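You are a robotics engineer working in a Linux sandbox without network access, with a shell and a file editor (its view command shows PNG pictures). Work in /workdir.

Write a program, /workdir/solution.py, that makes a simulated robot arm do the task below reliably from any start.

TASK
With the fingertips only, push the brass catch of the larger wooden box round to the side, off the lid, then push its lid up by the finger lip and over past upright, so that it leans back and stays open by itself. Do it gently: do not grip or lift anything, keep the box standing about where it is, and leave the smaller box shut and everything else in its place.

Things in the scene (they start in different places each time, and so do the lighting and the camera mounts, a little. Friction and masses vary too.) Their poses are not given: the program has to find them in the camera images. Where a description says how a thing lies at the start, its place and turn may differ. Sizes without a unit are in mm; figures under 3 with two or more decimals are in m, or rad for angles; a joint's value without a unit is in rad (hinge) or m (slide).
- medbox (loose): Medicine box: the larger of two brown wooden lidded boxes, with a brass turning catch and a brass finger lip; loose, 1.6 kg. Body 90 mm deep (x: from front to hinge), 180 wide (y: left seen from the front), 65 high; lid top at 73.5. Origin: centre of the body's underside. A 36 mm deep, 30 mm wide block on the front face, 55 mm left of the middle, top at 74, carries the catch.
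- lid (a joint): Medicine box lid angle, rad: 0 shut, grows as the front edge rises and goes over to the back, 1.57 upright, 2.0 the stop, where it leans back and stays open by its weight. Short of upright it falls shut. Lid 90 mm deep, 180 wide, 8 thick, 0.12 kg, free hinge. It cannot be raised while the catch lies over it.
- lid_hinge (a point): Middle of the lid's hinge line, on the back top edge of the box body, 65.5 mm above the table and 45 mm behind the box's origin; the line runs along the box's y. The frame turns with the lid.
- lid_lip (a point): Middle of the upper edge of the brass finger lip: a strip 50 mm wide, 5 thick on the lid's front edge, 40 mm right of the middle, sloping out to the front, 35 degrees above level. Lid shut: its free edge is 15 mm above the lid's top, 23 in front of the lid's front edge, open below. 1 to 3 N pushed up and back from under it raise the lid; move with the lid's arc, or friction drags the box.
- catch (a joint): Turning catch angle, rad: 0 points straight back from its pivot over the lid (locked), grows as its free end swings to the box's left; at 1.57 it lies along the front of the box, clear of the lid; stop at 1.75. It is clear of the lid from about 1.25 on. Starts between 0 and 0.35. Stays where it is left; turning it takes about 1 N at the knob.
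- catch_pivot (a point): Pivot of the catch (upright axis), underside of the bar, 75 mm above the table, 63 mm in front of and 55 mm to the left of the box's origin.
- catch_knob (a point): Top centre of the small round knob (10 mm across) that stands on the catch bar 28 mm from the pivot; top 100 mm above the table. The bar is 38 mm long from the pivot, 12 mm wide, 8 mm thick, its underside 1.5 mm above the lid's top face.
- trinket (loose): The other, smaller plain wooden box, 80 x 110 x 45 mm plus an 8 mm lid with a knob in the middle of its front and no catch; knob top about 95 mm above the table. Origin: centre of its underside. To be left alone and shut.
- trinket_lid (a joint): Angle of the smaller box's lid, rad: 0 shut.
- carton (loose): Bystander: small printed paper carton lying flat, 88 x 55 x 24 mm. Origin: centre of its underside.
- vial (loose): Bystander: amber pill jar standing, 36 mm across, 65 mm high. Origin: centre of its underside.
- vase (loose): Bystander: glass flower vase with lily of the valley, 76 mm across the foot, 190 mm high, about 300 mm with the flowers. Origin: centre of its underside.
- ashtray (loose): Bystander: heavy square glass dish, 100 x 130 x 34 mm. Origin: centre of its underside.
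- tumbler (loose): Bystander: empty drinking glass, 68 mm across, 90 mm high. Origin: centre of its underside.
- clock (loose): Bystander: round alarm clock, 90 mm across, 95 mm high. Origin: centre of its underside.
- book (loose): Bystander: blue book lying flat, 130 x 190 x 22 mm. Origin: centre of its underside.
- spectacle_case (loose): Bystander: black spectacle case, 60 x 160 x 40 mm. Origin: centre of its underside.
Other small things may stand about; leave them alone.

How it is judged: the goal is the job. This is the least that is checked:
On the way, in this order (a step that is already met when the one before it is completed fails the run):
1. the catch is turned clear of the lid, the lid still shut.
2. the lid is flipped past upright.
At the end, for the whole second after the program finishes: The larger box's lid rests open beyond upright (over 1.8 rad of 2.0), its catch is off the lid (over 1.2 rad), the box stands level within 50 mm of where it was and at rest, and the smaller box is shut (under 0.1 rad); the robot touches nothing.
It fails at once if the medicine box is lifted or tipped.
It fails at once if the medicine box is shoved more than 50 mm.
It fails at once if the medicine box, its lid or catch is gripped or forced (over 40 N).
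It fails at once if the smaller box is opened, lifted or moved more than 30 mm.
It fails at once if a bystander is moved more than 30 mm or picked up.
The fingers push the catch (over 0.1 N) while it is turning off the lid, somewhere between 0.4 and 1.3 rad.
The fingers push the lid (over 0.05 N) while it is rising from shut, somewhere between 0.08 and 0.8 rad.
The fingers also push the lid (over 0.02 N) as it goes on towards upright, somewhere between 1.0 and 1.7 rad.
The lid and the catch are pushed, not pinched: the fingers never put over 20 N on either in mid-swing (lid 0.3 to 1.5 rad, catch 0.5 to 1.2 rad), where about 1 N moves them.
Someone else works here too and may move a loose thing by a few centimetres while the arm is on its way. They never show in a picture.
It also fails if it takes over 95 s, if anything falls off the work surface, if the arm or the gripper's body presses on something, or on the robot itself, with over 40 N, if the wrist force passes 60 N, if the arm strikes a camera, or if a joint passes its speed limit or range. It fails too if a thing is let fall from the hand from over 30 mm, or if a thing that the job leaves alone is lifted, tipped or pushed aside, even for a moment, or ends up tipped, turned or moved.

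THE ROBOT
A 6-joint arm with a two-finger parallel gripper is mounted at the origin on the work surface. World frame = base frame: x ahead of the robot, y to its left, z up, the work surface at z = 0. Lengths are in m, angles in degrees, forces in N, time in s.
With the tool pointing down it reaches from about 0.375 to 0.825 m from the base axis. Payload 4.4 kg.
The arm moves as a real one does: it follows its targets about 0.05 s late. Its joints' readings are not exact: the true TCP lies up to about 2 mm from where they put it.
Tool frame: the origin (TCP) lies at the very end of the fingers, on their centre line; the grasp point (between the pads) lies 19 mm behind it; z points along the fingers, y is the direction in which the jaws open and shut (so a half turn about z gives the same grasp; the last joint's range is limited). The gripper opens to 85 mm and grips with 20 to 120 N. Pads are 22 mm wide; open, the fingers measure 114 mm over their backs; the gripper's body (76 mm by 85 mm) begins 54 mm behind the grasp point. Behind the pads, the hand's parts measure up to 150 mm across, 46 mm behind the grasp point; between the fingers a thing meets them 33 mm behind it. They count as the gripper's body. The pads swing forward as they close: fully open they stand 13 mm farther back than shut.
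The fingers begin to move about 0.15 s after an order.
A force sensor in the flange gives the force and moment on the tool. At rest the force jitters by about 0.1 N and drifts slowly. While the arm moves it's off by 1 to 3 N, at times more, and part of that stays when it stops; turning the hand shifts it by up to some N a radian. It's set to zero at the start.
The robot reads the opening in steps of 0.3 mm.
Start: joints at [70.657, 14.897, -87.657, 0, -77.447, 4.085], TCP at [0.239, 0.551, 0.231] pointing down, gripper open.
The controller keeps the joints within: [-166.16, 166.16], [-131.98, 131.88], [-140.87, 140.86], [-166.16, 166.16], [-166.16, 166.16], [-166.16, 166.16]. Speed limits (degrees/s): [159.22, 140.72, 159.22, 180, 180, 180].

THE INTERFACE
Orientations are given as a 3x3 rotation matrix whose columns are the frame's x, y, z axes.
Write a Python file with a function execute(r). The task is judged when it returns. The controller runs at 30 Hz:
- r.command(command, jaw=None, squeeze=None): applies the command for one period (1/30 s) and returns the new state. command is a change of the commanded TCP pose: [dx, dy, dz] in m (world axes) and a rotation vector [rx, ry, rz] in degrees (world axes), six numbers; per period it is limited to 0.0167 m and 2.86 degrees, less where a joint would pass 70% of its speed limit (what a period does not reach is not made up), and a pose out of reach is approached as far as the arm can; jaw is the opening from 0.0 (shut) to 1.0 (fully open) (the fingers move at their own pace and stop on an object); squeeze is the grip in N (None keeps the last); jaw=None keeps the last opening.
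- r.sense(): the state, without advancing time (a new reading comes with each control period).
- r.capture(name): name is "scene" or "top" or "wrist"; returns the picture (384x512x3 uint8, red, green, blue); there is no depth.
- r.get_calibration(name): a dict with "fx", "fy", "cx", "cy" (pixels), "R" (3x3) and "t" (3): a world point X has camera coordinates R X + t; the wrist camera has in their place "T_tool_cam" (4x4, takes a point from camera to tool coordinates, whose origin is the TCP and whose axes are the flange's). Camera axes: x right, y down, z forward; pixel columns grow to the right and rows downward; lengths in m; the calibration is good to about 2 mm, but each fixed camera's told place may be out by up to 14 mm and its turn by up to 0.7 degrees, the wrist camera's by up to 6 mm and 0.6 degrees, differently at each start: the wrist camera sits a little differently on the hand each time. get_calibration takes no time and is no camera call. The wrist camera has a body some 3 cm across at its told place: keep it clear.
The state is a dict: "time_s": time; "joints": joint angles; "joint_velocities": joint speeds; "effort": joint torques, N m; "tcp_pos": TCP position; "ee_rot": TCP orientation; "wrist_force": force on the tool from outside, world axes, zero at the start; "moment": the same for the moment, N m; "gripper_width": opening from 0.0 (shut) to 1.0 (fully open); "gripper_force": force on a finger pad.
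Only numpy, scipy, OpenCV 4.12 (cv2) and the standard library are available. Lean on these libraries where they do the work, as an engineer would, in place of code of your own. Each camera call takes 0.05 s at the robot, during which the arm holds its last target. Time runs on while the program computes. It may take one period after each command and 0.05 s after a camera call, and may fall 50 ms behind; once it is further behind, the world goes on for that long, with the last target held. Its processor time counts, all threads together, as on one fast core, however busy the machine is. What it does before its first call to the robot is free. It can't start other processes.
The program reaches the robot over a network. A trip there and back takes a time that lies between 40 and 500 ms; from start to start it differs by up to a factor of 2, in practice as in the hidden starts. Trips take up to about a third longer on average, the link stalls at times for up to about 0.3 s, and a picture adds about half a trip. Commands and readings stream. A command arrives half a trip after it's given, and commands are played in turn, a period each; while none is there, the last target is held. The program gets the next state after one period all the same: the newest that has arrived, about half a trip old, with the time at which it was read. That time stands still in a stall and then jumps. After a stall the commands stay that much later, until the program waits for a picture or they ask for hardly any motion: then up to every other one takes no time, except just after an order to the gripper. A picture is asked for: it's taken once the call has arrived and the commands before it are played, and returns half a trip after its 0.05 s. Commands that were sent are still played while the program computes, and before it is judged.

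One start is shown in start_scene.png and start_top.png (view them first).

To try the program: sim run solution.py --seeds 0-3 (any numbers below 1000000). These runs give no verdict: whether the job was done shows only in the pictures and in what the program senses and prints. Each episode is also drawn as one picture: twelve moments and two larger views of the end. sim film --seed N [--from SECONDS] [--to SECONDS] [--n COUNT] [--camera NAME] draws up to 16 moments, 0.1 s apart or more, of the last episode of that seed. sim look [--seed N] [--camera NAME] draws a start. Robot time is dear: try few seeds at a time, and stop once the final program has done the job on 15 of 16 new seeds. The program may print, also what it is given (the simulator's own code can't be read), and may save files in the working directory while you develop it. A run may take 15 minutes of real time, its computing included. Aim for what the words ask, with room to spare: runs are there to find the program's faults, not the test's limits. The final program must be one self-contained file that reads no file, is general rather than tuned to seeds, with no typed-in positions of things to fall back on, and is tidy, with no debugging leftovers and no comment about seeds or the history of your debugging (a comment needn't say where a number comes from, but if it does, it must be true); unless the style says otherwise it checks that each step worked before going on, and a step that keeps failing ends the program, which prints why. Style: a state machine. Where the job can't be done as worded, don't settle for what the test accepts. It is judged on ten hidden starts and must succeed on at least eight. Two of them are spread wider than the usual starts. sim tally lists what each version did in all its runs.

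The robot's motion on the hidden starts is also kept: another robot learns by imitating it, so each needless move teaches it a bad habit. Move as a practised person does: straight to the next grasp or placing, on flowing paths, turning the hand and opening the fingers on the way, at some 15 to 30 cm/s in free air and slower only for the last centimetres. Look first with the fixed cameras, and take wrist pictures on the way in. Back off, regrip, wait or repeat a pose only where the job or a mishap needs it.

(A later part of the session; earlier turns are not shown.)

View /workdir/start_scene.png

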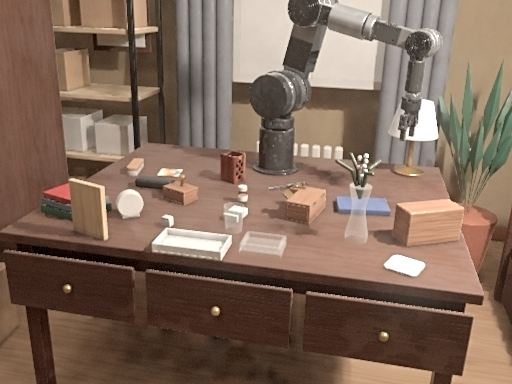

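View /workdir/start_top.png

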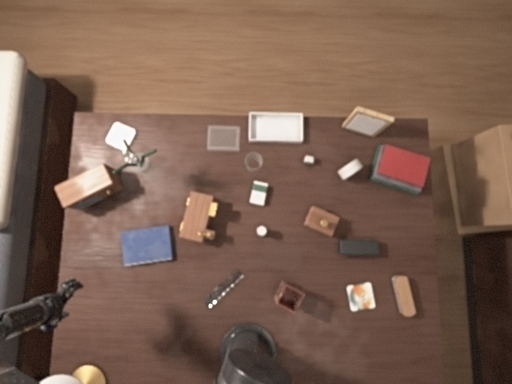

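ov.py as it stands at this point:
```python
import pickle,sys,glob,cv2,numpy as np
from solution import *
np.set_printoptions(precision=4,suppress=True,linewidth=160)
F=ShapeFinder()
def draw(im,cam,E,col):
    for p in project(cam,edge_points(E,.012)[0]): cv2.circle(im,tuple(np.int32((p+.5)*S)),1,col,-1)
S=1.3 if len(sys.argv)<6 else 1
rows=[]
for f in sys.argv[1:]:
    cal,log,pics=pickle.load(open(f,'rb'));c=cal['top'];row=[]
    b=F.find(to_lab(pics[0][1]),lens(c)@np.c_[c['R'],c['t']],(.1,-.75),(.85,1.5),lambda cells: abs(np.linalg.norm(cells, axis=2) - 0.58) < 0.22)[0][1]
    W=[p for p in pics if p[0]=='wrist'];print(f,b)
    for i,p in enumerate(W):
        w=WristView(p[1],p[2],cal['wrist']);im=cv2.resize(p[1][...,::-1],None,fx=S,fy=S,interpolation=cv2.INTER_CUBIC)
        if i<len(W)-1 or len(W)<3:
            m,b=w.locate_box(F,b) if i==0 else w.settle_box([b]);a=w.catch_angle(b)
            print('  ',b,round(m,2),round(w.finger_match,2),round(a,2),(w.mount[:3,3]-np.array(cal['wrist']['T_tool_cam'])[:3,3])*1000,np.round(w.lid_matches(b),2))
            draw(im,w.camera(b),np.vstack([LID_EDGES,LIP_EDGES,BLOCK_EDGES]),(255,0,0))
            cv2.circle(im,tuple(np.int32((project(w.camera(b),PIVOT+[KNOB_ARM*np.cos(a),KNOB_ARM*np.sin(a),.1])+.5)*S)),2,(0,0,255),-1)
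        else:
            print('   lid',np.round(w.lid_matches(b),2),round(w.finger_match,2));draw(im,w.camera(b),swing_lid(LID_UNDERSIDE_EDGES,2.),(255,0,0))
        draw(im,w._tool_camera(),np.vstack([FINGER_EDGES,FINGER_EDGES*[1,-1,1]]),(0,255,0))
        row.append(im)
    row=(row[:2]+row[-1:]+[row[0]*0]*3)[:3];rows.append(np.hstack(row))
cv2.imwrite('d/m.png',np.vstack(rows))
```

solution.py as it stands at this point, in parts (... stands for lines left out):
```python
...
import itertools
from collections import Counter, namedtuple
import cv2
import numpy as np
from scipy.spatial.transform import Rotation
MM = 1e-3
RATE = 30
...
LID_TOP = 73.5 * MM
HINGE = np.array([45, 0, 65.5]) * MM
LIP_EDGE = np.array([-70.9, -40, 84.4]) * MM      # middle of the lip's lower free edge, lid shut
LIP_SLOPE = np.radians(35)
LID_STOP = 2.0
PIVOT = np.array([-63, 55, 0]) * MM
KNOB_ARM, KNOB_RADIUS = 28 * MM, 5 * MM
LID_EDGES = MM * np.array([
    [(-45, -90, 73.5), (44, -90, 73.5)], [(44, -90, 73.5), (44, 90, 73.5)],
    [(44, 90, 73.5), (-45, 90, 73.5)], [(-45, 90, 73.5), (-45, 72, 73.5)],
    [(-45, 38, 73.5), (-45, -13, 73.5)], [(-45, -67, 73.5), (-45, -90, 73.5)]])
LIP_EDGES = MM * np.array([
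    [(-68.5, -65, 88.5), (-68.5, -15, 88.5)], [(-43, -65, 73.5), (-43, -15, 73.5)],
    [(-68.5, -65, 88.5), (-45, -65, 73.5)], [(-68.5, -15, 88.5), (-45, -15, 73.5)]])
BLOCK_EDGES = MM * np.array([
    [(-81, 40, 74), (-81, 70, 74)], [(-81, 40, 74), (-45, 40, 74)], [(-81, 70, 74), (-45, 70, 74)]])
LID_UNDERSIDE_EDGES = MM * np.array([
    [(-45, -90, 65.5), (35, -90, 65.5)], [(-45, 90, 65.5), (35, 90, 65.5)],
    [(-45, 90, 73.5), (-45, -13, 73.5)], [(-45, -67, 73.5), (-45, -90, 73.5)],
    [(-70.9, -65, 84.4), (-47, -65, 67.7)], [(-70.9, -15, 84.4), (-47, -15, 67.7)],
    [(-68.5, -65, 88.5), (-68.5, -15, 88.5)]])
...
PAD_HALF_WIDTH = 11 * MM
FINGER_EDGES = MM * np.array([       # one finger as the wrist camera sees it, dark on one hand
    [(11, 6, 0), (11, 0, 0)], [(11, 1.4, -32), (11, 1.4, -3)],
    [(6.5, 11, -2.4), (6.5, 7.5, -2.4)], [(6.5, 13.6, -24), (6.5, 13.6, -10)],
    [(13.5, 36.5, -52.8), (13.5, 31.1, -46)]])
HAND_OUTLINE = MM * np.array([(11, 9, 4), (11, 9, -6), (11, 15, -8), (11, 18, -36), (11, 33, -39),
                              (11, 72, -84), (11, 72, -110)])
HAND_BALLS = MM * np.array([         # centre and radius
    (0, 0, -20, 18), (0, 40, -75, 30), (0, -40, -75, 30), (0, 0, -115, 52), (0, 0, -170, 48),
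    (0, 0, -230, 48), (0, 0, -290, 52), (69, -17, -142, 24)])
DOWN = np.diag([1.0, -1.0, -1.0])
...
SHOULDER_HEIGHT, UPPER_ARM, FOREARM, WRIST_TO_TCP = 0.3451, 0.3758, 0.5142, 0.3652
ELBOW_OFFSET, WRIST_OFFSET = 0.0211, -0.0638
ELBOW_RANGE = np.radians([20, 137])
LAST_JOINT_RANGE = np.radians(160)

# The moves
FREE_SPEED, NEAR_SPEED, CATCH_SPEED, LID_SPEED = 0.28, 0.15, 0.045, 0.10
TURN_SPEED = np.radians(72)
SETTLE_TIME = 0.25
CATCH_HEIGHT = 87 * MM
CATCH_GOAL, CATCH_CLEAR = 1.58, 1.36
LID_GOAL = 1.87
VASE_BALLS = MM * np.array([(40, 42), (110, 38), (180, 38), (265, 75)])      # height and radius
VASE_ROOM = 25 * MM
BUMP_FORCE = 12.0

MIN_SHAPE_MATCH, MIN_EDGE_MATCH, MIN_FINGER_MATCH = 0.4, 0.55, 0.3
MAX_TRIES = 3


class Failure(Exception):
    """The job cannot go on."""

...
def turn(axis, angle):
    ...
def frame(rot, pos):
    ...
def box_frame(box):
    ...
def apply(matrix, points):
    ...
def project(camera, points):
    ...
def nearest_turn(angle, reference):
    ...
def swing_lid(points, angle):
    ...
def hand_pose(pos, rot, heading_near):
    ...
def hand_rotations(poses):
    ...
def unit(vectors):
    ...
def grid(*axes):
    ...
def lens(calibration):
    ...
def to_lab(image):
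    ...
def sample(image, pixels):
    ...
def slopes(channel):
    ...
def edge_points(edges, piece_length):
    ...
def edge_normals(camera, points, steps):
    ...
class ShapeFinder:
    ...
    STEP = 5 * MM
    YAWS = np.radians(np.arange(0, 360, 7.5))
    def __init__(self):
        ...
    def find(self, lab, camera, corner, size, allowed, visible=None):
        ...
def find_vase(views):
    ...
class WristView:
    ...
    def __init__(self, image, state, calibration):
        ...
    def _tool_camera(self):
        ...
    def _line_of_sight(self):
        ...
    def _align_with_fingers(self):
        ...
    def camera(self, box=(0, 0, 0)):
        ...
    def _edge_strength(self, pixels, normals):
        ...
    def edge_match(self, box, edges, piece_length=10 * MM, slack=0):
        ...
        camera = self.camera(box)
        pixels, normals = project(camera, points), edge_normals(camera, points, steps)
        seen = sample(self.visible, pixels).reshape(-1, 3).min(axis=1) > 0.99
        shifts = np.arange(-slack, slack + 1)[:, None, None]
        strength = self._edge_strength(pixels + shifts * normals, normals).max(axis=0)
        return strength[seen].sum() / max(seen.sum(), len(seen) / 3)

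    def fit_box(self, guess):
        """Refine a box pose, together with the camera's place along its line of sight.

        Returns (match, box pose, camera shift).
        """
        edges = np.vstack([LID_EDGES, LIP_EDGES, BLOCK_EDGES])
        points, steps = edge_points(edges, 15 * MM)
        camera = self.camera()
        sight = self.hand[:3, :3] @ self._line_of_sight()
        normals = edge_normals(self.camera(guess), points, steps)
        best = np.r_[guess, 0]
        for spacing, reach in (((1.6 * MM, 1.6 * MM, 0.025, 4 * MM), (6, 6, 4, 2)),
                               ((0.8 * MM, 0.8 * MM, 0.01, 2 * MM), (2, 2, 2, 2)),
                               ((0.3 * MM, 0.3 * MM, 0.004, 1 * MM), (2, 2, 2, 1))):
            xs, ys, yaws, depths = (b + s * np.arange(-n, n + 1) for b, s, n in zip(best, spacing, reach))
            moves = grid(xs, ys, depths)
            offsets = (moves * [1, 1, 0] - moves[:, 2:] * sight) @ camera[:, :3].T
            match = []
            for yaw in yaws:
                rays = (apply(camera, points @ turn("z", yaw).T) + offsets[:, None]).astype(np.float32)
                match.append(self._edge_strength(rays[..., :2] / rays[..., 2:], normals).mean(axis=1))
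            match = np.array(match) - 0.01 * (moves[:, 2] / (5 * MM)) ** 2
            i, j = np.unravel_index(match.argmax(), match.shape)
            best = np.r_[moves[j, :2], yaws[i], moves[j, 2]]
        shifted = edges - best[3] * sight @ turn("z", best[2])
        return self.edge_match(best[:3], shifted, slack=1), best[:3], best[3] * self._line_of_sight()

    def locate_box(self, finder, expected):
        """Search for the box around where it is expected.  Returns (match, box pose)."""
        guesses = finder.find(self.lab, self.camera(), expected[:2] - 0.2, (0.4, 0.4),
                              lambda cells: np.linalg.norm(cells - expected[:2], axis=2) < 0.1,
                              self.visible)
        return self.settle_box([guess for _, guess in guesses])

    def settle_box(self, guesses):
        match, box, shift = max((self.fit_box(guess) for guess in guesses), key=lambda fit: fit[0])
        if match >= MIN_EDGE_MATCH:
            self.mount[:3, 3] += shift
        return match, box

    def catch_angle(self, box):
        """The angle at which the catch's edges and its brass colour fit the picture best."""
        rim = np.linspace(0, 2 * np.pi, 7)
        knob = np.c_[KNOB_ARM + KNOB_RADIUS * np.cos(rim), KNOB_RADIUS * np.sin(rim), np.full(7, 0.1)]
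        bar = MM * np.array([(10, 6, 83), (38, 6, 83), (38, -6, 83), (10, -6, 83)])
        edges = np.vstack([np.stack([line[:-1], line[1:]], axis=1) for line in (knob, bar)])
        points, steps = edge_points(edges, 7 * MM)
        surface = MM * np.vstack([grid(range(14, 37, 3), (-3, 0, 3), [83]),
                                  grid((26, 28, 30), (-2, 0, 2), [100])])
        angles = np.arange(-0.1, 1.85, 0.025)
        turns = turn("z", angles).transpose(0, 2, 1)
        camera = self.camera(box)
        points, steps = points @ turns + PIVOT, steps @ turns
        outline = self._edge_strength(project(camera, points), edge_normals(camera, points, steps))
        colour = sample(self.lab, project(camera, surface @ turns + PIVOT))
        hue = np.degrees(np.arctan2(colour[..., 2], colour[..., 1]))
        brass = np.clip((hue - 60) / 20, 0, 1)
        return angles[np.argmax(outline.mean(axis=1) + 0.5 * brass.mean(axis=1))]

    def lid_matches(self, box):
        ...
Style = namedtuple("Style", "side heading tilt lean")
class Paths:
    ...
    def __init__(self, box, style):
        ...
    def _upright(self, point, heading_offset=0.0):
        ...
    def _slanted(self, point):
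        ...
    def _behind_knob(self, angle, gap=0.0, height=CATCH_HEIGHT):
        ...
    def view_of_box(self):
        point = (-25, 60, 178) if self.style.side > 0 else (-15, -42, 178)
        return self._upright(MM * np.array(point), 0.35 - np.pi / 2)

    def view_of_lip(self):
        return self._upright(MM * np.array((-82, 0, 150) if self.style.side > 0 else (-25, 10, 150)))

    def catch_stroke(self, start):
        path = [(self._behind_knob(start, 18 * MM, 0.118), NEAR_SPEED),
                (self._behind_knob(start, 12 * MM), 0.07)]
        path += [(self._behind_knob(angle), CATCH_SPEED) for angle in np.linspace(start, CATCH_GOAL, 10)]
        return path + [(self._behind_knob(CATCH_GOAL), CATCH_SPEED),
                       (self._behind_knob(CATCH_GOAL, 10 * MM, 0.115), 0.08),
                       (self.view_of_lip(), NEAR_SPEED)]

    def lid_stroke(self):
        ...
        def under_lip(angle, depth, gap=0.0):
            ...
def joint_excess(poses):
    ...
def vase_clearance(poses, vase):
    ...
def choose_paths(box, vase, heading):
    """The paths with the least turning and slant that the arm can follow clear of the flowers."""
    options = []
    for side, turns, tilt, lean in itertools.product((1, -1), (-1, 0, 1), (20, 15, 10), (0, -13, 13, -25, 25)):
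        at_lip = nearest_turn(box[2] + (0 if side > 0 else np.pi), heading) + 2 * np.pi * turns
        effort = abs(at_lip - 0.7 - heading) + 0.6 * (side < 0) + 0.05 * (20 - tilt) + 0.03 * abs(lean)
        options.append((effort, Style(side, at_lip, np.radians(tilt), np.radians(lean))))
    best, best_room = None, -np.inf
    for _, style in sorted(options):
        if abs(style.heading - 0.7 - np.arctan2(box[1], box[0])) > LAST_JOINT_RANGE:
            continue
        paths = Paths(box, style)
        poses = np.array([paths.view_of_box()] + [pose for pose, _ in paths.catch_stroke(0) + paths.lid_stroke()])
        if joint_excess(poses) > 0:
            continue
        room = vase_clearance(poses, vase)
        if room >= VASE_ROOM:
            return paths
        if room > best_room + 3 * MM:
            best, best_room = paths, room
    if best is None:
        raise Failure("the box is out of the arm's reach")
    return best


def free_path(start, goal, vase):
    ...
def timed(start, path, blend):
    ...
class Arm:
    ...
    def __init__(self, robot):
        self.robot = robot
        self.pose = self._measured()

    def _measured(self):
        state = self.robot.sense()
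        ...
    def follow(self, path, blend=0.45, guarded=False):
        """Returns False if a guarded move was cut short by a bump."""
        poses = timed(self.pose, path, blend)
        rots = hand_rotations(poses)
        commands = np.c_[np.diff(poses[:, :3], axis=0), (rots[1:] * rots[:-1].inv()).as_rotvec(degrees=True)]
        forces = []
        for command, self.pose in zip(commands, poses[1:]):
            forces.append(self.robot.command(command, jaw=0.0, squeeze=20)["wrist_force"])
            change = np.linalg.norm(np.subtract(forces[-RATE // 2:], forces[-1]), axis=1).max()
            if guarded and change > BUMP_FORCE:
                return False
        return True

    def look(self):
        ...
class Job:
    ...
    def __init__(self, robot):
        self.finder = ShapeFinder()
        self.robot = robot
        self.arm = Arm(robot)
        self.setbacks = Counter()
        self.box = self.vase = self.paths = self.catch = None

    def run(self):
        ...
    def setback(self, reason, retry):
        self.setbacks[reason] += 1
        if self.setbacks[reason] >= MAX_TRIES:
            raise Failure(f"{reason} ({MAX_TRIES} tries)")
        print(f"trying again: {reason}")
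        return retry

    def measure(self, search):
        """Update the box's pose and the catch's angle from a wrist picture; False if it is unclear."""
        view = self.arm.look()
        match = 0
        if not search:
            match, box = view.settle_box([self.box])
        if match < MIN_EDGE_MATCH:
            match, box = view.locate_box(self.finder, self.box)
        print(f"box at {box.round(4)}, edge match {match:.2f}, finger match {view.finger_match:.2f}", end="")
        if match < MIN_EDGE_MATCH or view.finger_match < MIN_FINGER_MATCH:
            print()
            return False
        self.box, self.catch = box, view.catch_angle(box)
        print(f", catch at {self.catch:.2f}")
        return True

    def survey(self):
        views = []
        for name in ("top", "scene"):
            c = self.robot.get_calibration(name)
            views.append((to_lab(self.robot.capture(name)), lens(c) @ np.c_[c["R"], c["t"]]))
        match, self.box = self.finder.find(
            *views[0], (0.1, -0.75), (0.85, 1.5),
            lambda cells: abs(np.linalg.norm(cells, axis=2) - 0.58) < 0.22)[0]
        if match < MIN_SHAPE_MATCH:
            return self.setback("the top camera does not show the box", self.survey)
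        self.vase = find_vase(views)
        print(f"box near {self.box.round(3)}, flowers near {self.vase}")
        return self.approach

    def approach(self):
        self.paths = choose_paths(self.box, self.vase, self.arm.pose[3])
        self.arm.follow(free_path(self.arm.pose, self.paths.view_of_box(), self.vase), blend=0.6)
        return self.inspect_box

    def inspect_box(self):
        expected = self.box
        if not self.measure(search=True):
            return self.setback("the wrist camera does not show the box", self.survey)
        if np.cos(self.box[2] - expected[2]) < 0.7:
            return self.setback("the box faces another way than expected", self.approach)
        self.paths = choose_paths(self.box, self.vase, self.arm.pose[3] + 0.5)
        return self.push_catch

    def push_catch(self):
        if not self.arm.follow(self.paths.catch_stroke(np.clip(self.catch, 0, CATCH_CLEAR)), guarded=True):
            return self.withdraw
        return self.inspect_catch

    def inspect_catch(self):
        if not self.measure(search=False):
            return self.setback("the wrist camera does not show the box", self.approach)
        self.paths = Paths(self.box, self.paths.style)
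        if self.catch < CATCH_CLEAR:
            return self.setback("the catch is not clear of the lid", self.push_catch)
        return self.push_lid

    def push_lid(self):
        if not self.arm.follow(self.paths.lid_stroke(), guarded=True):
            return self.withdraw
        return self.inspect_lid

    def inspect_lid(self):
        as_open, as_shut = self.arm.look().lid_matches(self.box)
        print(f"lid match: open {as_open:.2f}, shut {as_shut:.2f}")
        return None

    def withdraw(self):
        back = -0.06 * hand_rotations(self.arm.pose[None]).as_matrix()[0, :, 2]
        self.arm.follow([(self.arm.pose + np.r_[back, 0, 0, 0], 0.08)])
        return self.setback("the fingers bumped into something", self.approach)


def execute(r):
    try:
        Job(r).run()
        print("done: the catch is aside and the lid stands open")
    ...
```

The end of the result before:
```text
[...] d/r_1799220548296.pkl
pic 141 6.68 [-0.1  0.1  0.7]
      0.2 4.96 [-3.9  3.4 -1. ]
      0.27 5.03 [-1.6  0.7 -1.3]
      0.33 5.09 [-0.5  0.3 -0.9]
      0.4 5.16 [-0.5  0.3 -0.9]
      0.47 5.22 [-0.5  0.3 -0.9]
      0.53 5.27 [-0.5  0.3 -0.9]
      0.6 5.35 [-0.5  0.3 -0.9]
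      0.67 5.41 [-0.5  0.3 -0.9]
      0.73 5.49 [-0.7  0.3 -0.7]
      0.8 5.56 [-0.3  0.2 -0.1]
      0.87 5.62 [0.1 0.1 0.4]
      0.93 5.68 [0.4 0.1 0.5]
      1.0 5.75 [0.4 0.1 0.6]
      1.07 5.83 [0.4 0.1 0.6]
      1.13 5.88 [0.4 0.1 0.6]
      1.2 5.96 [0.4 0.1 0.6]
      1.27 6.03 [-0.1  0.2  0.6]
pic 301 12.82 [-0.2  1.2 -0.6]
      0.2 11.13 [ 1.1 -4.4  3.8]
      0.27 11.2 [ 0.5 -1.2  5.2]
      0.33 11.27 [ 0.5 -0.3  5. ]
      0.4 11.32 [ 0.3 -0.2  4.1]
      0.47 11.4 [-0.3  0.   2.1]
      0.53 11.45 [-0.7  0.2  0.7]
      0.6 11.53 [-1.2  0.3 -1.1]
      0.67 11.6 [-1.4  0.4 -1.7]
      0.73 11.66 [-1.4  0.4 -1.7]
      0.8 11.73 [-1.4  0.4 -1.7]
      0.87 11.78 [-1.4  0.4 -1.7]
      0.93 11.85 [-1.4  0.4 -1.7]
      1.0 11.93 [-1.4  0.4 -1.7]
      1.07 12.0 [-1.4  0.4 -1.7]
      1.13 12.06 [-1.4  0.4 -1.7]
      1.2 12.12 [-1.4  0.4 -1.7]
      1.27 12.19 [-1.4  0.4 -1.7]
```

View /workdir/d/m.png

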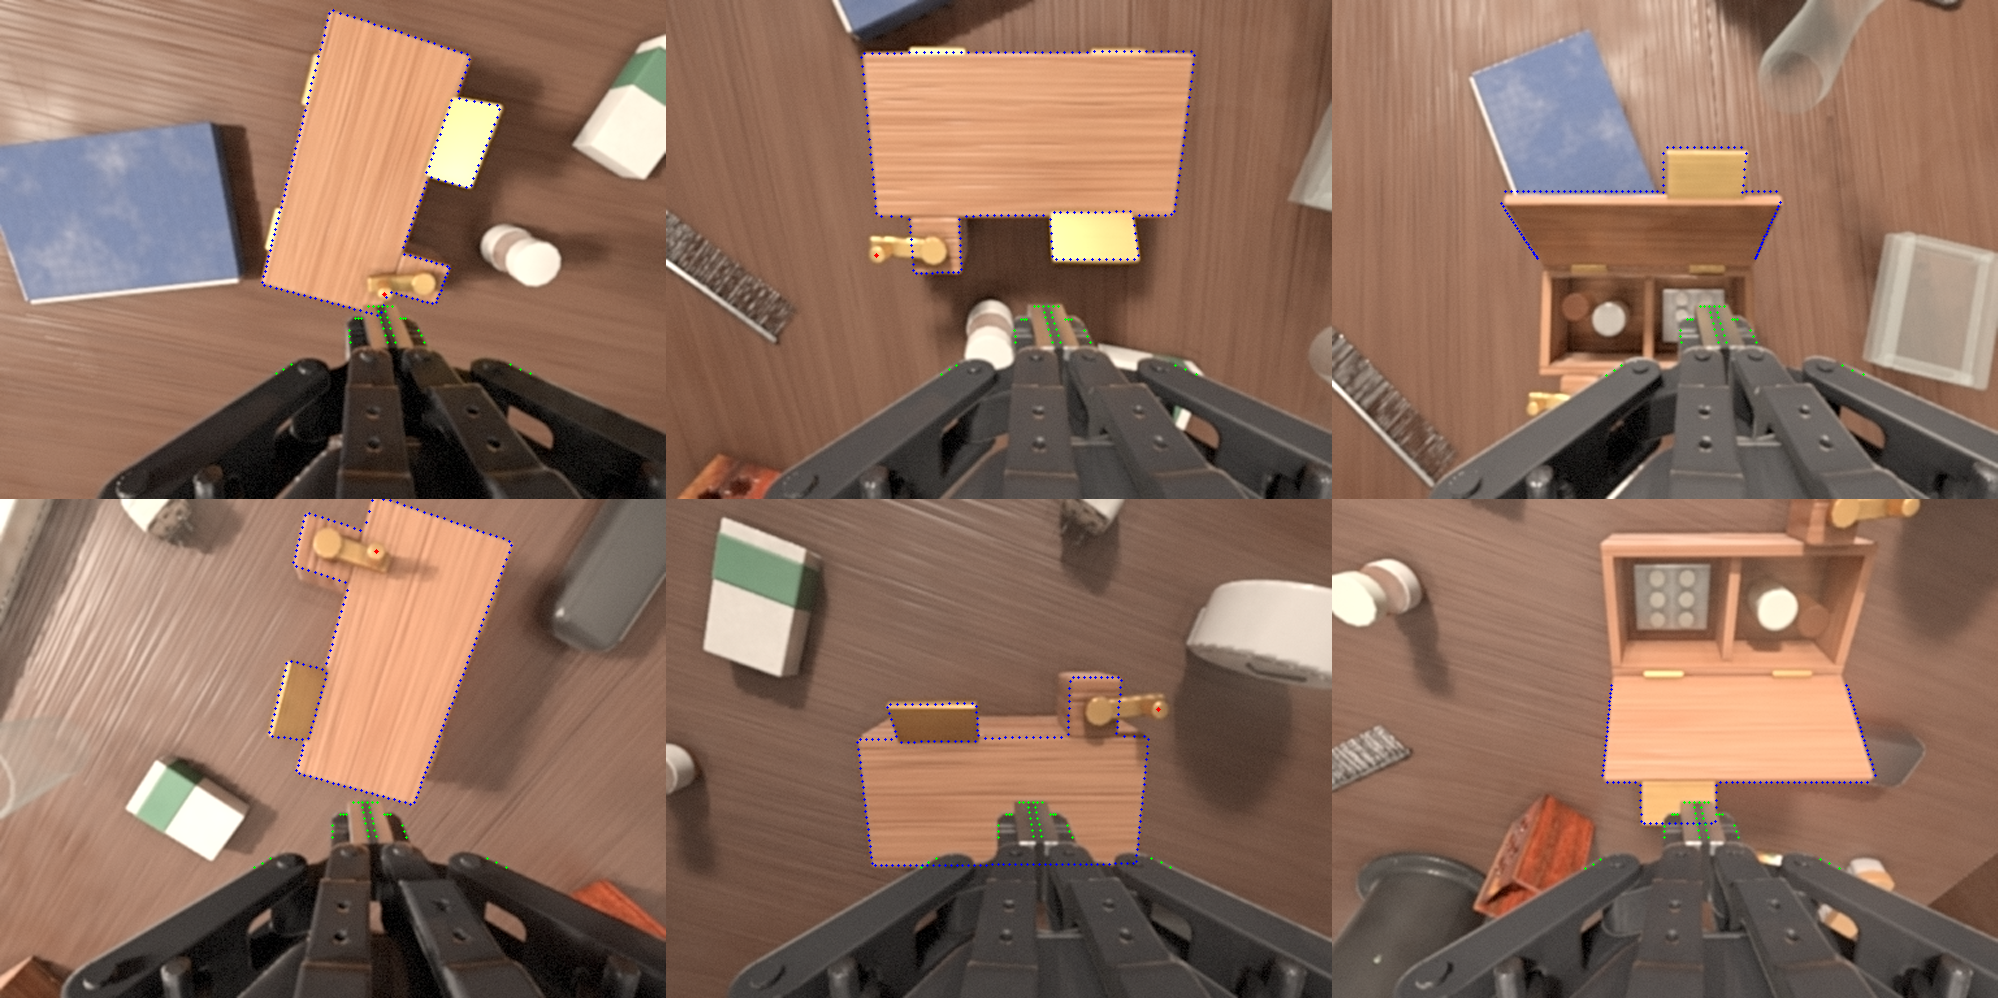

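```bash
cd /workdir; python3 - <<'E'
s=open('solution.py').read()
def rep(a,b):
    global s
    assert s.count(a)==1,a
    s=s.replace(a,b)
a=s.index("    def locate_box(");b=s.index("    def catch_angle")
s=s[:a]+'''    def locate_box(self, finder, expected, known):
        """Search around the expected pose, which is a candidate itself if known from close up.

        Returns (match, box pose).
        """
        found = finder.find(self.lab, self.camera(), expected[:2] - 0.2, (0.4, 0.4),
                            lambda cells: np.linalg.norm(cells - expected[:2], axis=2) < 0.1, self.visible)
        guesses = [guess for _, guess in found]
        if known:
            guesses = [expected, max(guesses, key=lambda guess: np.cos(guess[2] - expected[2]))]
        match, box, shift = max((self._fit_box(guess) for guess in guesses), key=lambda fit: fit[0])
        self.mount[:3, 3] += shift
        return match, box

'''+s[b:]
rep("def fit_box","def _fit_box")
a=s.index("    def catch_stroke");b=s.index("        return path + [(self._behind_knob(CATCH_GOAL), CATCH")
s=s[:a]+'''    def catch_stroke(self):
        """Come down behind the knob, take it round its arc, and rise to the view of the lip."""
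        path = [(self._behind_knob(0, 17 * MM, 0.118), NEAR_SPEED), (self._behind_knob(0, 11 * MM), 0.07)]
        path += [(self._behind_knob(angle), CATCH_SPEED) for angle in np.linspace(0, CATCH_GOAL, 10)]
'''+s[b:]
rep("catch_stroke(0)","catch_stroke()")
a=s.index("    def measure(");b=s.index("    def survey")
s=s[:a]+'''    def measure_box(self, known):
        """Update the box's pose from a wrist picture.  Returns the picture, or None if it is unclear."""
        view = self.arm.look()
        match, box = view.locate_box(self.finder, self.box, known)
        print(f"box at {box.round(4)}, edge match {match:.2f}, finger match {view.finger_match:.2f}")
        if match < MIN_EDGE_MATCH or view.finger_match < MIN_FINGER_MATCH:
            return None
        self.box = box
        return view

'''+s[b:]
a=s.index("    def inspect_box");b=s.index("    def withdraw")
s=s[:a]+'''    def inspect_box(self):
        expected = self.box
        if self.measure_box(known=False) is None:
            return self.setback("the wrist camera does not show the box", self.survey)
        if np.cos(self.box[2] - expected[2]) < 0.7:
            return self.setback("the box faces another way than expected", self.approach)
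        self.paths = choose_paths(self.box, self.vase, self.paths.style.heading - MEAN_TURN)
        return self.push_lid if self.catch_clear else self.push_catch

    def push_catch(self):
        return self.inspect_catch if self.arm.follow(self.paths.catch_stroke(), guarded=True) else self.withdraw

    def inspect_catch(self):
        view = self.measure_box(known=True)
        if view is None:
            return self.setback("the wrist camera does not show the box", self.approach)
        self.paths = Paths(self.box, self.paths.style)
        angle = view.catch_angle(self.box)
        print(f"catch at {angle:.2f} rad")
        self.catch_clear = angle >= CATCH_CLEAR
        return self.push_lid if self.catch_clear else self.setback("the catch is still on the lid", self.push_catch)

    def push_lid(self):
        return self.inspect_lid if self.arm.follow(self.paths.lid_stroke(), guarded=True) else self.withdraw

    def inspect_lid(self):
        as_open, as_shut = self.arm.look().lid_matches(self.box)
        print(f"lid match: open {as_open:.2f}, shut {as_shut:.2f}")
        if as_open > max(as_shut, MIN_EDGE_MATCH):
            return None
        return self.setback("the lid is not open", self.return_to_lip)

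    def return_to_lip(self):
        self.arm.follow([(self.paths.view_of_lip(), NEAR_SPEED)])
        return self.inspect_catch

'''+s[b:]
rep("""        self.box = self.vase = self.paths = self.catch = None
""","""        self.box = self.vase = self.paths = None
        self.catch_clear = False
""")
rep("""        back = -0.06 *""","""        self.catch_clear = False
        back = -0.06 *""")
rep("at_lip - 0.7 - heading","at_lip - MEAN_TURN - heading");rep("style.heading - 0.7 -","style.heading - MEAN_TURN -")
rep("CATCH_HEIGHT = 87","MEAN_TURN = 0.7      # how much the hand has still to turn when the catch is half way round\nCATCH_HEIGHT = 87")
rep("0.4, 0.55, 0.3","0.4, 0.5, 0.25")
rep("""            forces.append(self.robot.command(command, jaw=0.0, squeeze=20)["wrist_force"])
""","""            forces.append(self.robot.command(command, jaw=self.jaw, squeeze=20)["wrist_force"])
            self.jaw = None
""".replace(", squeeze=20","").replace("jaw=self.jaw","**self.grip_order").replace("self.jaw = None","self.grip_order = {}"))
rep("""        self.pose = self._measured()

""","""        self.pose = self._measured()
        self.grip_order = {"jaw": 0.0, "squeeze": 20}      # goes out with the first move

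""")
open('solution.py','w').write(s)
o=open('ov.py').read().replace("w.locate_box(F,b) if i==0 else w.settle_box([b])","w.locate_box(F,b,i>0)").replace("S=1.3 if len(sys.argv)<6 else 1","S=1.3 if len(sys.argv)<4 else 1")
open('ov.py','w').write(o)
E
cat solution.py rec.txt > dev.py; sim run dev.py --seeds 2,5,6,12,18,42; python3 ov.py $(ls d/r_*.pkl | tail -6)
```

View /workdir/d/m.png

```text
seed 2: ran (16.61 s, 0.76 s of it while the program computed)
  peaks (forces smoothed over 0.04 s; joint_speed as a share of its limit): {'wrist_N': 3.55, 'joint_speed': 0.68}
  printed:
    box near [0.565 0.3   0.393], flowers near [0.68 0.37]
    box at [0.5563 0.2971 0.4427], edge match 0.71, finger match 0.56
    box at [0.5558 0.2987 0.4427], edge match 0.72, finger match 0.50
    catch at 1.52 rad
    lid match: open 0.63, shut 0.62
    done: the catch is aside and the lid stands open
    d/r_1799220646884.pkl
seed 5: ran (17.11 s, 0.59 s of it while the program computed)
  peaks (forces smoothed over 0.04 s; joint_speed as a share of its limit): {'wrist_N': 3.54, 'joint_speed': 0.38}
  printed:
    box near [ 0.57  -0.235  1.309], flowers near [0.71 0.35]
    box at [ 0.5774 -0.2408  1.255 ], edge match 0.75, finger match 0.40
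    box at [ 0.5737 -0.2379  1.282 ], edge match 0.75, finger match 0.38
    catch at 1.40 rad
    lid match: open 0.65, shut 0.44
    done: the catch is aside and the lid stands open
    d/r_1799220643521.pkl
seed 6: ran (16.98 s, 0.77 s of it while the program computed)
  peaks (forces smoothed over 0.04 s; joint_speed as a share of its limit): {'wrist_N': 4.62, 'joint_speed': 0.38}
  printed:
    box near [0.515 0.25  3.796], flowers near [0.68 0.42]
    box at [0.5242 0.2539 3.7901], edge match 0.70, finger match 0.56
    box at [0.5226 0.2571 3.8091], edge match 0.69, finger match 0.67
    catch at 1.52 rad
    lid match: open 0.69, shut 0.58
    done: the catch is aside and the lid stands open
    d/r_1799220645990.pkl
seed 12: ran (16.47 s, 0.54 s of it while the program computed)
  peaks (forces smoothed over 0.04 s; joint_speed as a share of its limit): {'wrist_N': 3.21, 'joint_speed': 0.34}
  printed:
    box near [ 0.49  -0.09   6.152], flowers near [0.66 0.35]
    box at [ 0.4929 -0.1003  6.1443], edge match 0.71, finger match 0.51
    box at [ 0.4913 -0.0979  6.1583], edge match 0.70, finger match 0.43
    catch at 1.47 rad
    lid match: open 0.69, shut 0.63
    done: the catch is aside and the lid stands open
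    d/r_1799220642570.pkl
seed 18: ran (16.92 s, 0.57 s of it while the program computed)
  peaks (forces smoothed over 0.04 s; joint_speed as a share of its limit): {'wrist_N': 2.62, 'joint_speed': 0.34}
  printed:
    box near [ 0.54  -0.12   4.974], flowers near [0.7  0.41]
    box at [ 0.5416 -0.1269  5.0102], edge match 0.70, finger match 0.51
    box at [ 0.5376 -0.1258  5.0142], edge match 0.68, finger match 0.51
    catch at 1.60 rad
    lid match: open 0.75, shut 0.55
    done: the catch is aside and the lid stands open
    d/r_1799220672446.pkl
seed 42: ran (16.92 s, 0.68 s of it while the program computed)
  peaks (forces smoothed over 0.04 s; joint_speed as a share of its limit): {'wrist_N': 4.61, 'joint_speed': 0.37}
  printed:
    box near [0.585 0.18  4.189], flowers near [0.65 0.34]
    box at [0.5842 0.1876 4.2198], edge match 0.68, finger match 0.48
    box at [0.5815 0.1908 4.2277], edge match 0.61, finger match 0.45
    catch at 1.70 rad
    lid match: open 0.74, shut 0.53
    done: the catch is aside and the lid stands open
    d/r_1799220675828.pkl
seed 2 drawn, picture: /workdir/pics/film_11_2.png
seed 5 drawn, picture: /workdir/pics/film_11_5.png
seed 6 drawn, picture: /workdir/pics/film_11_6.png
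seed 12 drawn, picture: /workdir/pics/film_11_12.png
seed 18 drawn, picture: /workdir/pics/film_11_18.png
seed 42 drawn, picture: /workdir/pics/film_11_42.png
6 run
d/r_1799220642570.pkl [ 0.49   -0.09    6.1523]
   [ 0.4929 -0.1003  6.1443] 0.71 0.51 0.3 [-1.2319 -0.0318  4.934 ] [0.32 0.72]
   [ 0.4913 -0.0979  6.1583] 0.7 0.43 1.47 [-0.091  -0.3706  2.1801] [0.09 0.72]
   lid [0.69 0.63] 0.4
d/r_1799220643521.pkl [ 0.57  -0.235  1.309]
   [ 0.5774 -0.2408  1.255 ] 0.75 0.4 0.37 [-3.3389 -2.06   -2.2062] [0.14 0.78]
   [ 0.5737 -0.2379  1.282 ] 0.75 0.38 1.4 [-1.7793 -2.1512 -3.7312] [0.04 0.77]
   lid [0.65 0.44] 0.33
d/r_1799220645990.pkl [0.515  0.25   3.7961]
   [0.5242 0.2539 3.7901] 0.7 0.56 0.05 [ 1.7425 -2.4312  3.1728] [0.08 0.72]
   [0.5226 0.2571 3.8091] 0.69 0.67 1.52 [ 3.0527 -2.9603  0.5117] [0.01 0.73]
   lid [0.69 0.58] 0.61
d/r_1799220646884.pkl [0.565  0.3    0.3927]
   [0.5563 0.2971 0.4427] 0.71 0.56 0.22 [ 5.3555 -1.1243  0.149 ] [0.15 0.73]
   [0.5558 0.2987 0.4427] 0.72 0.5 1.52 [ 6.0234 -1.354  -1.7234] [0.04 0.72]
   lid [0.63 0.62] 0.34
d/r_1799220672446.pkl [ 0.54   -0.12    4.9742]
   [ 0.5416 -0.1269  5.0102] 0.7 0.51 0.02 [ 4.2589 -1.1351  5.1321] [0.07 0.71]
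   [ 0.5376 -0.1258  5.0142] 0.68 0.51 1.6 [ 4.8176 -1.0761  3.1817] [0.04 0.7 ]
   lid [0.75 0.55] 0.52
d/r_1799220675828.pkl [0.585  0.18   4.1888]
   [0.5842 0.1876 4.2198] 0.68 0.48 0.15 [1.7529 2.0875 0.4688] [0.33 0.68]
   [0.5815 0.1908 4.2277] 0.61 0.45 1.7 [ 3.4507  1.8584 -3.1565] [0.01 0.62]
   lid [0.74 0.53] 0.33
```

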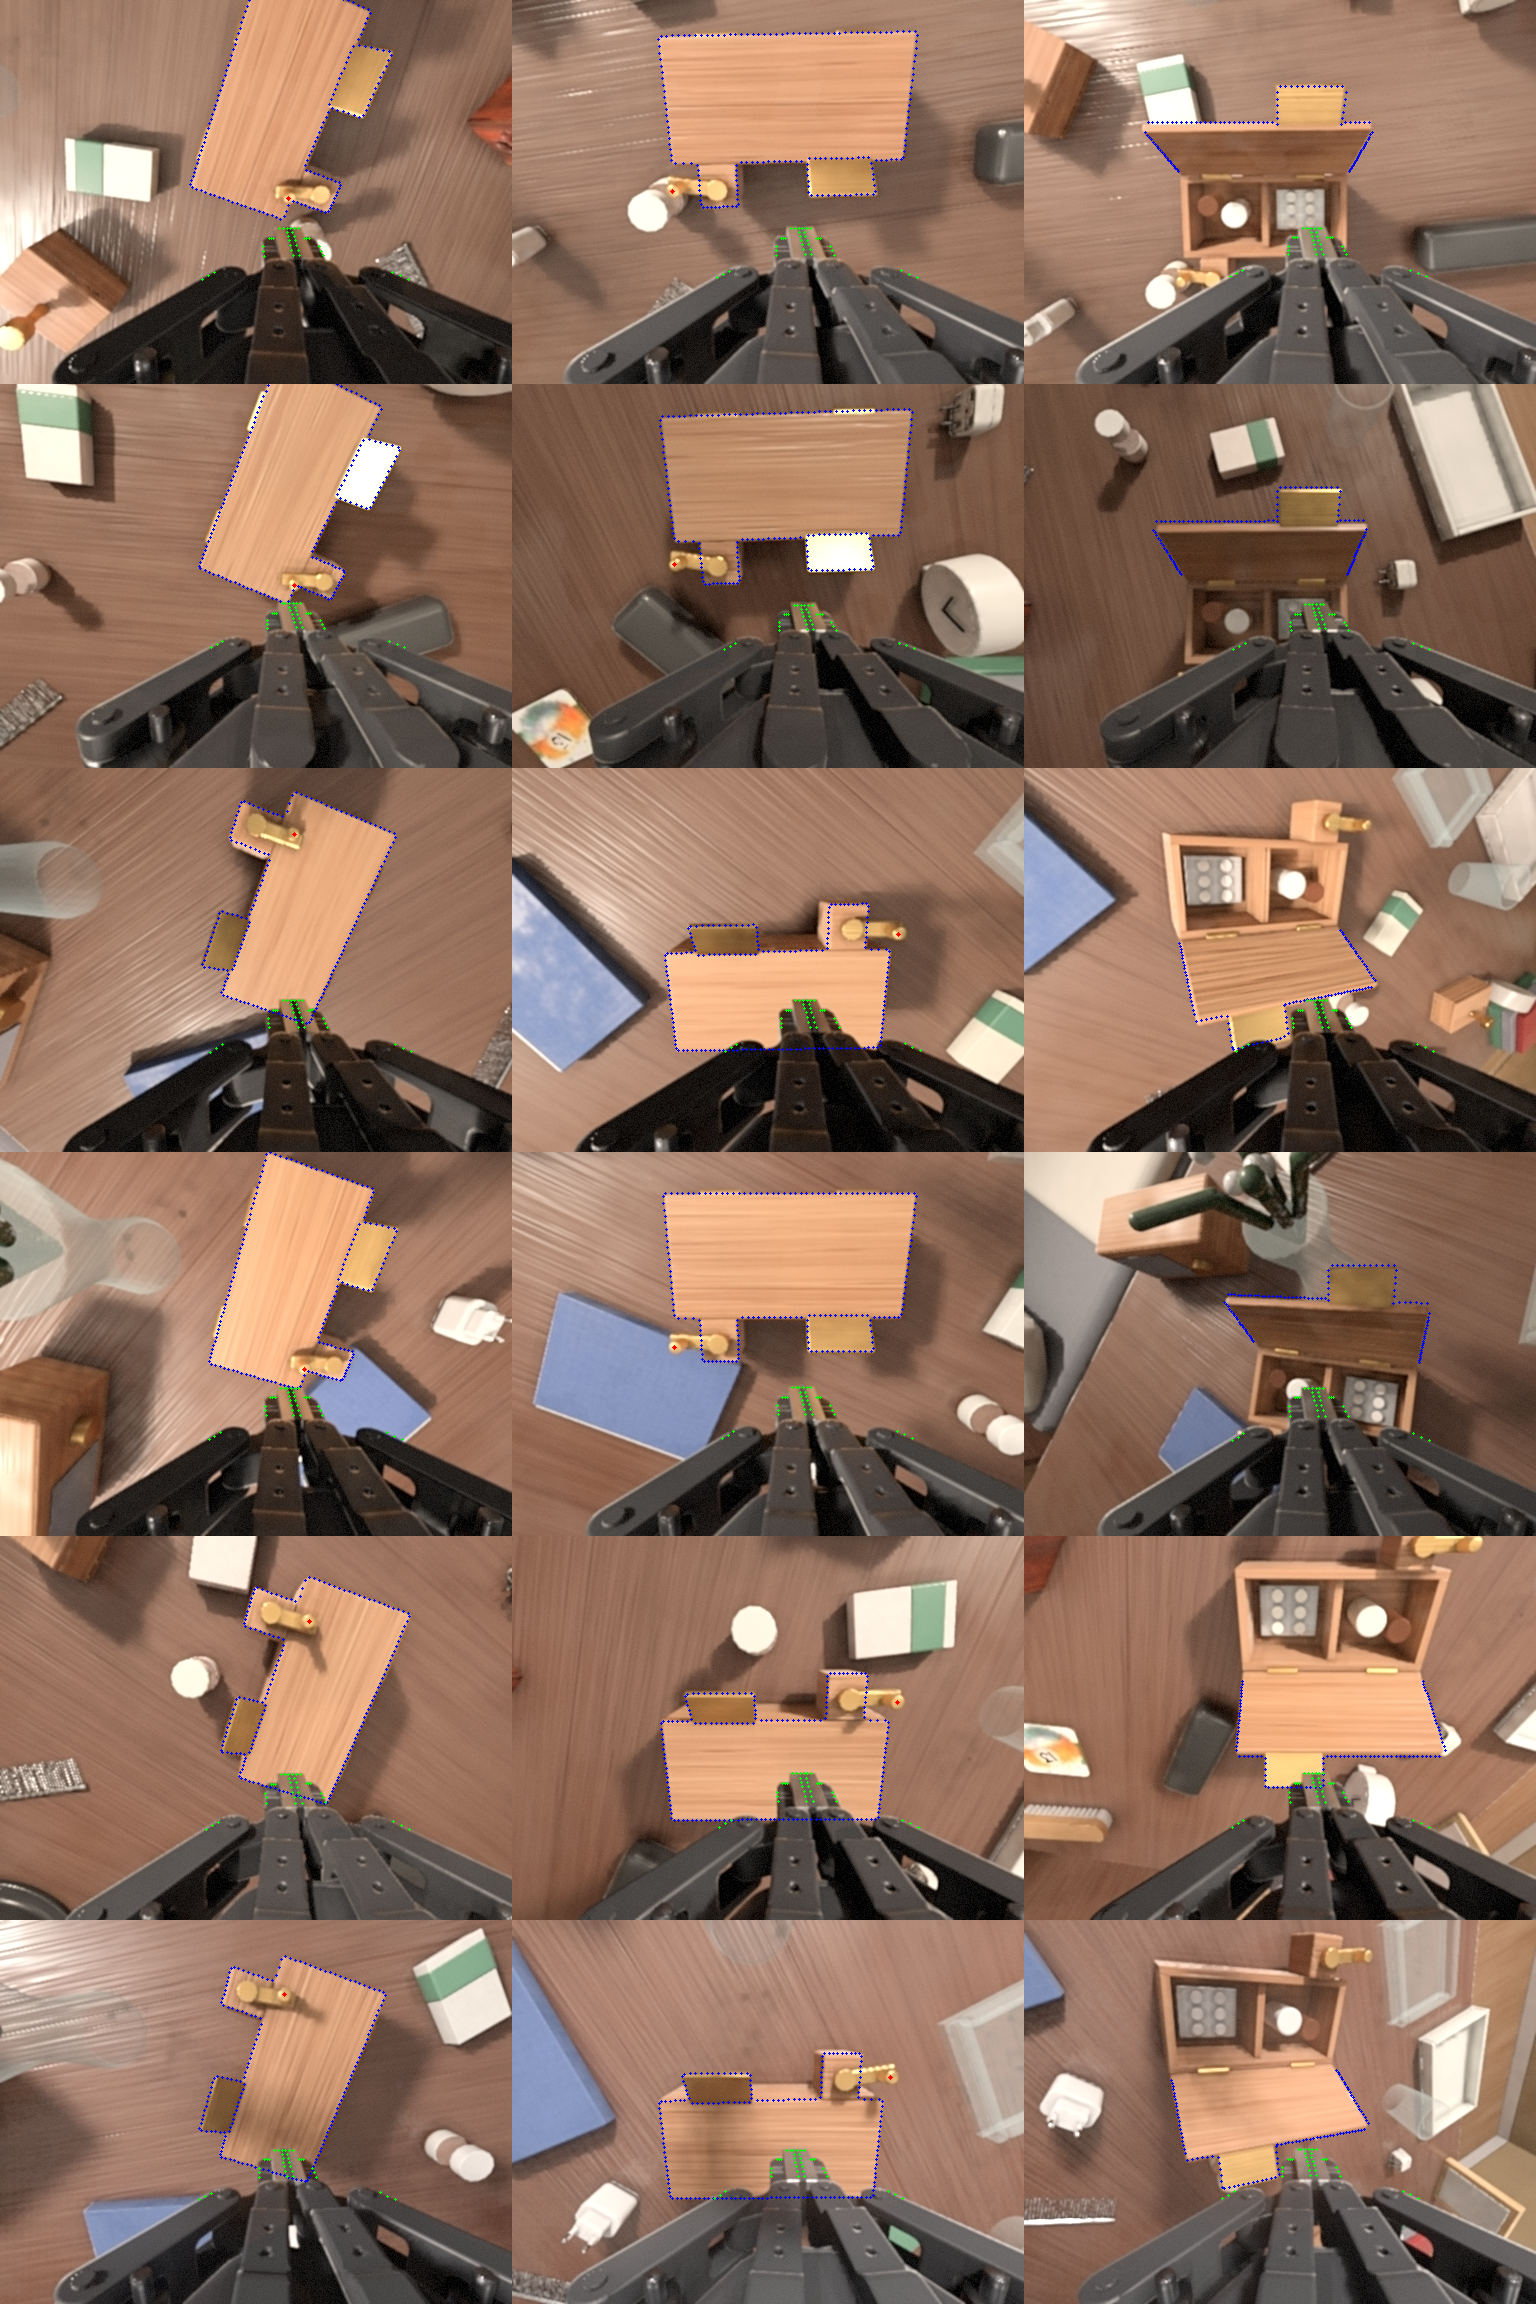

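```bash
cd /workdir; cat > bias.py <<'E'
import pickle,sys
from solution import *
np.set_printoptions(precision=1,suppress=True,linewidth=160)
F=ShapeFinder();D=[]
for f in sys.argv[1:]:
    cal,log,pics=pickle.load(open(f,'rb'));c=cal['top']
    b=F.find(to_lab(pics[0][1]),lens(c)@np.c_[c['R'],c['t']],(.1,-.75),(.85,1.5),lambda cells: abs(np.linalg.norm(cells, axis=2) - 0.58) < 0.22)[0][1]
    w1=WristView(*pics[2][1:3],cal['wrist']);_,b1=w1.locate_box(F,b,False);w3=WristView(*pics[3][1:3],cal['wrist']);_,b3=w3.locate_box(F,b1,True)
    d=np.linalg.solve((w3.hand-w1.hand)[:2,:2],(b3-b1)[:2])*1000;T=np.array(cal['wrist']['T_tool_cam'])[:3,3]
    side=np.sign(w3.hand[:2,0]@[np.cos(b3[2]),np.sin(b3[2])])
    D.append(np.r_[d,(w1.mount[:3,3]-T)*1000,(w3.mount[:3,3]-T)*1000]);w=WristView(*pics[-1][1:3],cal['wrist'])
    q=swing_lid(MM*np.array([(-70.9+t*.82,y,84.4-t*.574) for t in(5,10,15,20) for y in range(-60,-19,5)]),2.);u=project(w.camera(b3),q);col=sample(w.lab,u)[sample(w.visible,u)>.99]
    print(side,D[-1],round(w3.catch_angle(b3),2),round(b3[2]-b1[2],3),len(col),np.median(col,0),np.percentile(np.degrees(np.arctan2(col[:,2],col[:,1])),[10,50,90]))
print(np.mean(D,0),np.std(D,0))
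E
python3 bias.py $(ls d/r_*.pkl | tail -8)
```

```bash
cd /workdir; sim film --seed 42 --from 4 --to 16 --n 16 --camera scene
```

View /workdir/pics/film_11_2.png

```text
1.0 [ 2.3 -2.   4.6 -2.7  1.1  4.7 -2.5  1.2] 1.52 0.004 36 [72.2  8.3 39.3] [77.5 78.1 78.7]
-1.0 [ 2.  -0.4  3.6  3.6 -0.   4.1  3.7 -0.9] 1.67 0.01 17 [82.8 13.4 41.5] [71.5 72.3 73.2]
1.0 [ 0.6 -2.5 -1.2 -0.   4.9 -0.1 -0.4  2.2] 1.47 0.014 36 [78.3 11.2 40.9] [74.3 74.7 75.2]
1.0 [ 4.2 -1.  -3.3 -2.1 -2.2 -1.8 -2.2 -3.7] 1.4 0.027 36 [48.1  7.5 30.5] [75.9 76.3 77.2]
-1.0 [ 2.9 -1.3  1.7 -2.4  3.2  3.1 -3.   0.5] 1.52 0.019 33 [76.   8.4 40. ] [77.9 78.2 78.6]
1.0 [ 1.2 -0.7  5.4 -1.1  0.1  6.  -1.4 -1.7] 1.52 0.0 36 [46.9  8.5 29.2] [73.2 73.9 74.2]
-1.0 [ 3.5 -0.2  4.3 -1.1  5.1  4.8 -1.1  3.2] 1.6 0.004 22 [87.9  4.  43. ] [82.9 84.7 86.3]
-1.0 [ 3.5 -0.9  1.8  2.1  0.5  3.5  1.9 -3.2] 1.7 0.008 35 [79.4  9.8 39.7] [75.7 76.1 76.3]
[ 2.5 -1.1  2.1 -0.5  1.6  3.  -0.6 -0.3] [1.1 0.7 2.8 2.1 2.4 2.5 2.2 2.3]
```

```text
picture: /workdir/pics/part_1_42.png
```

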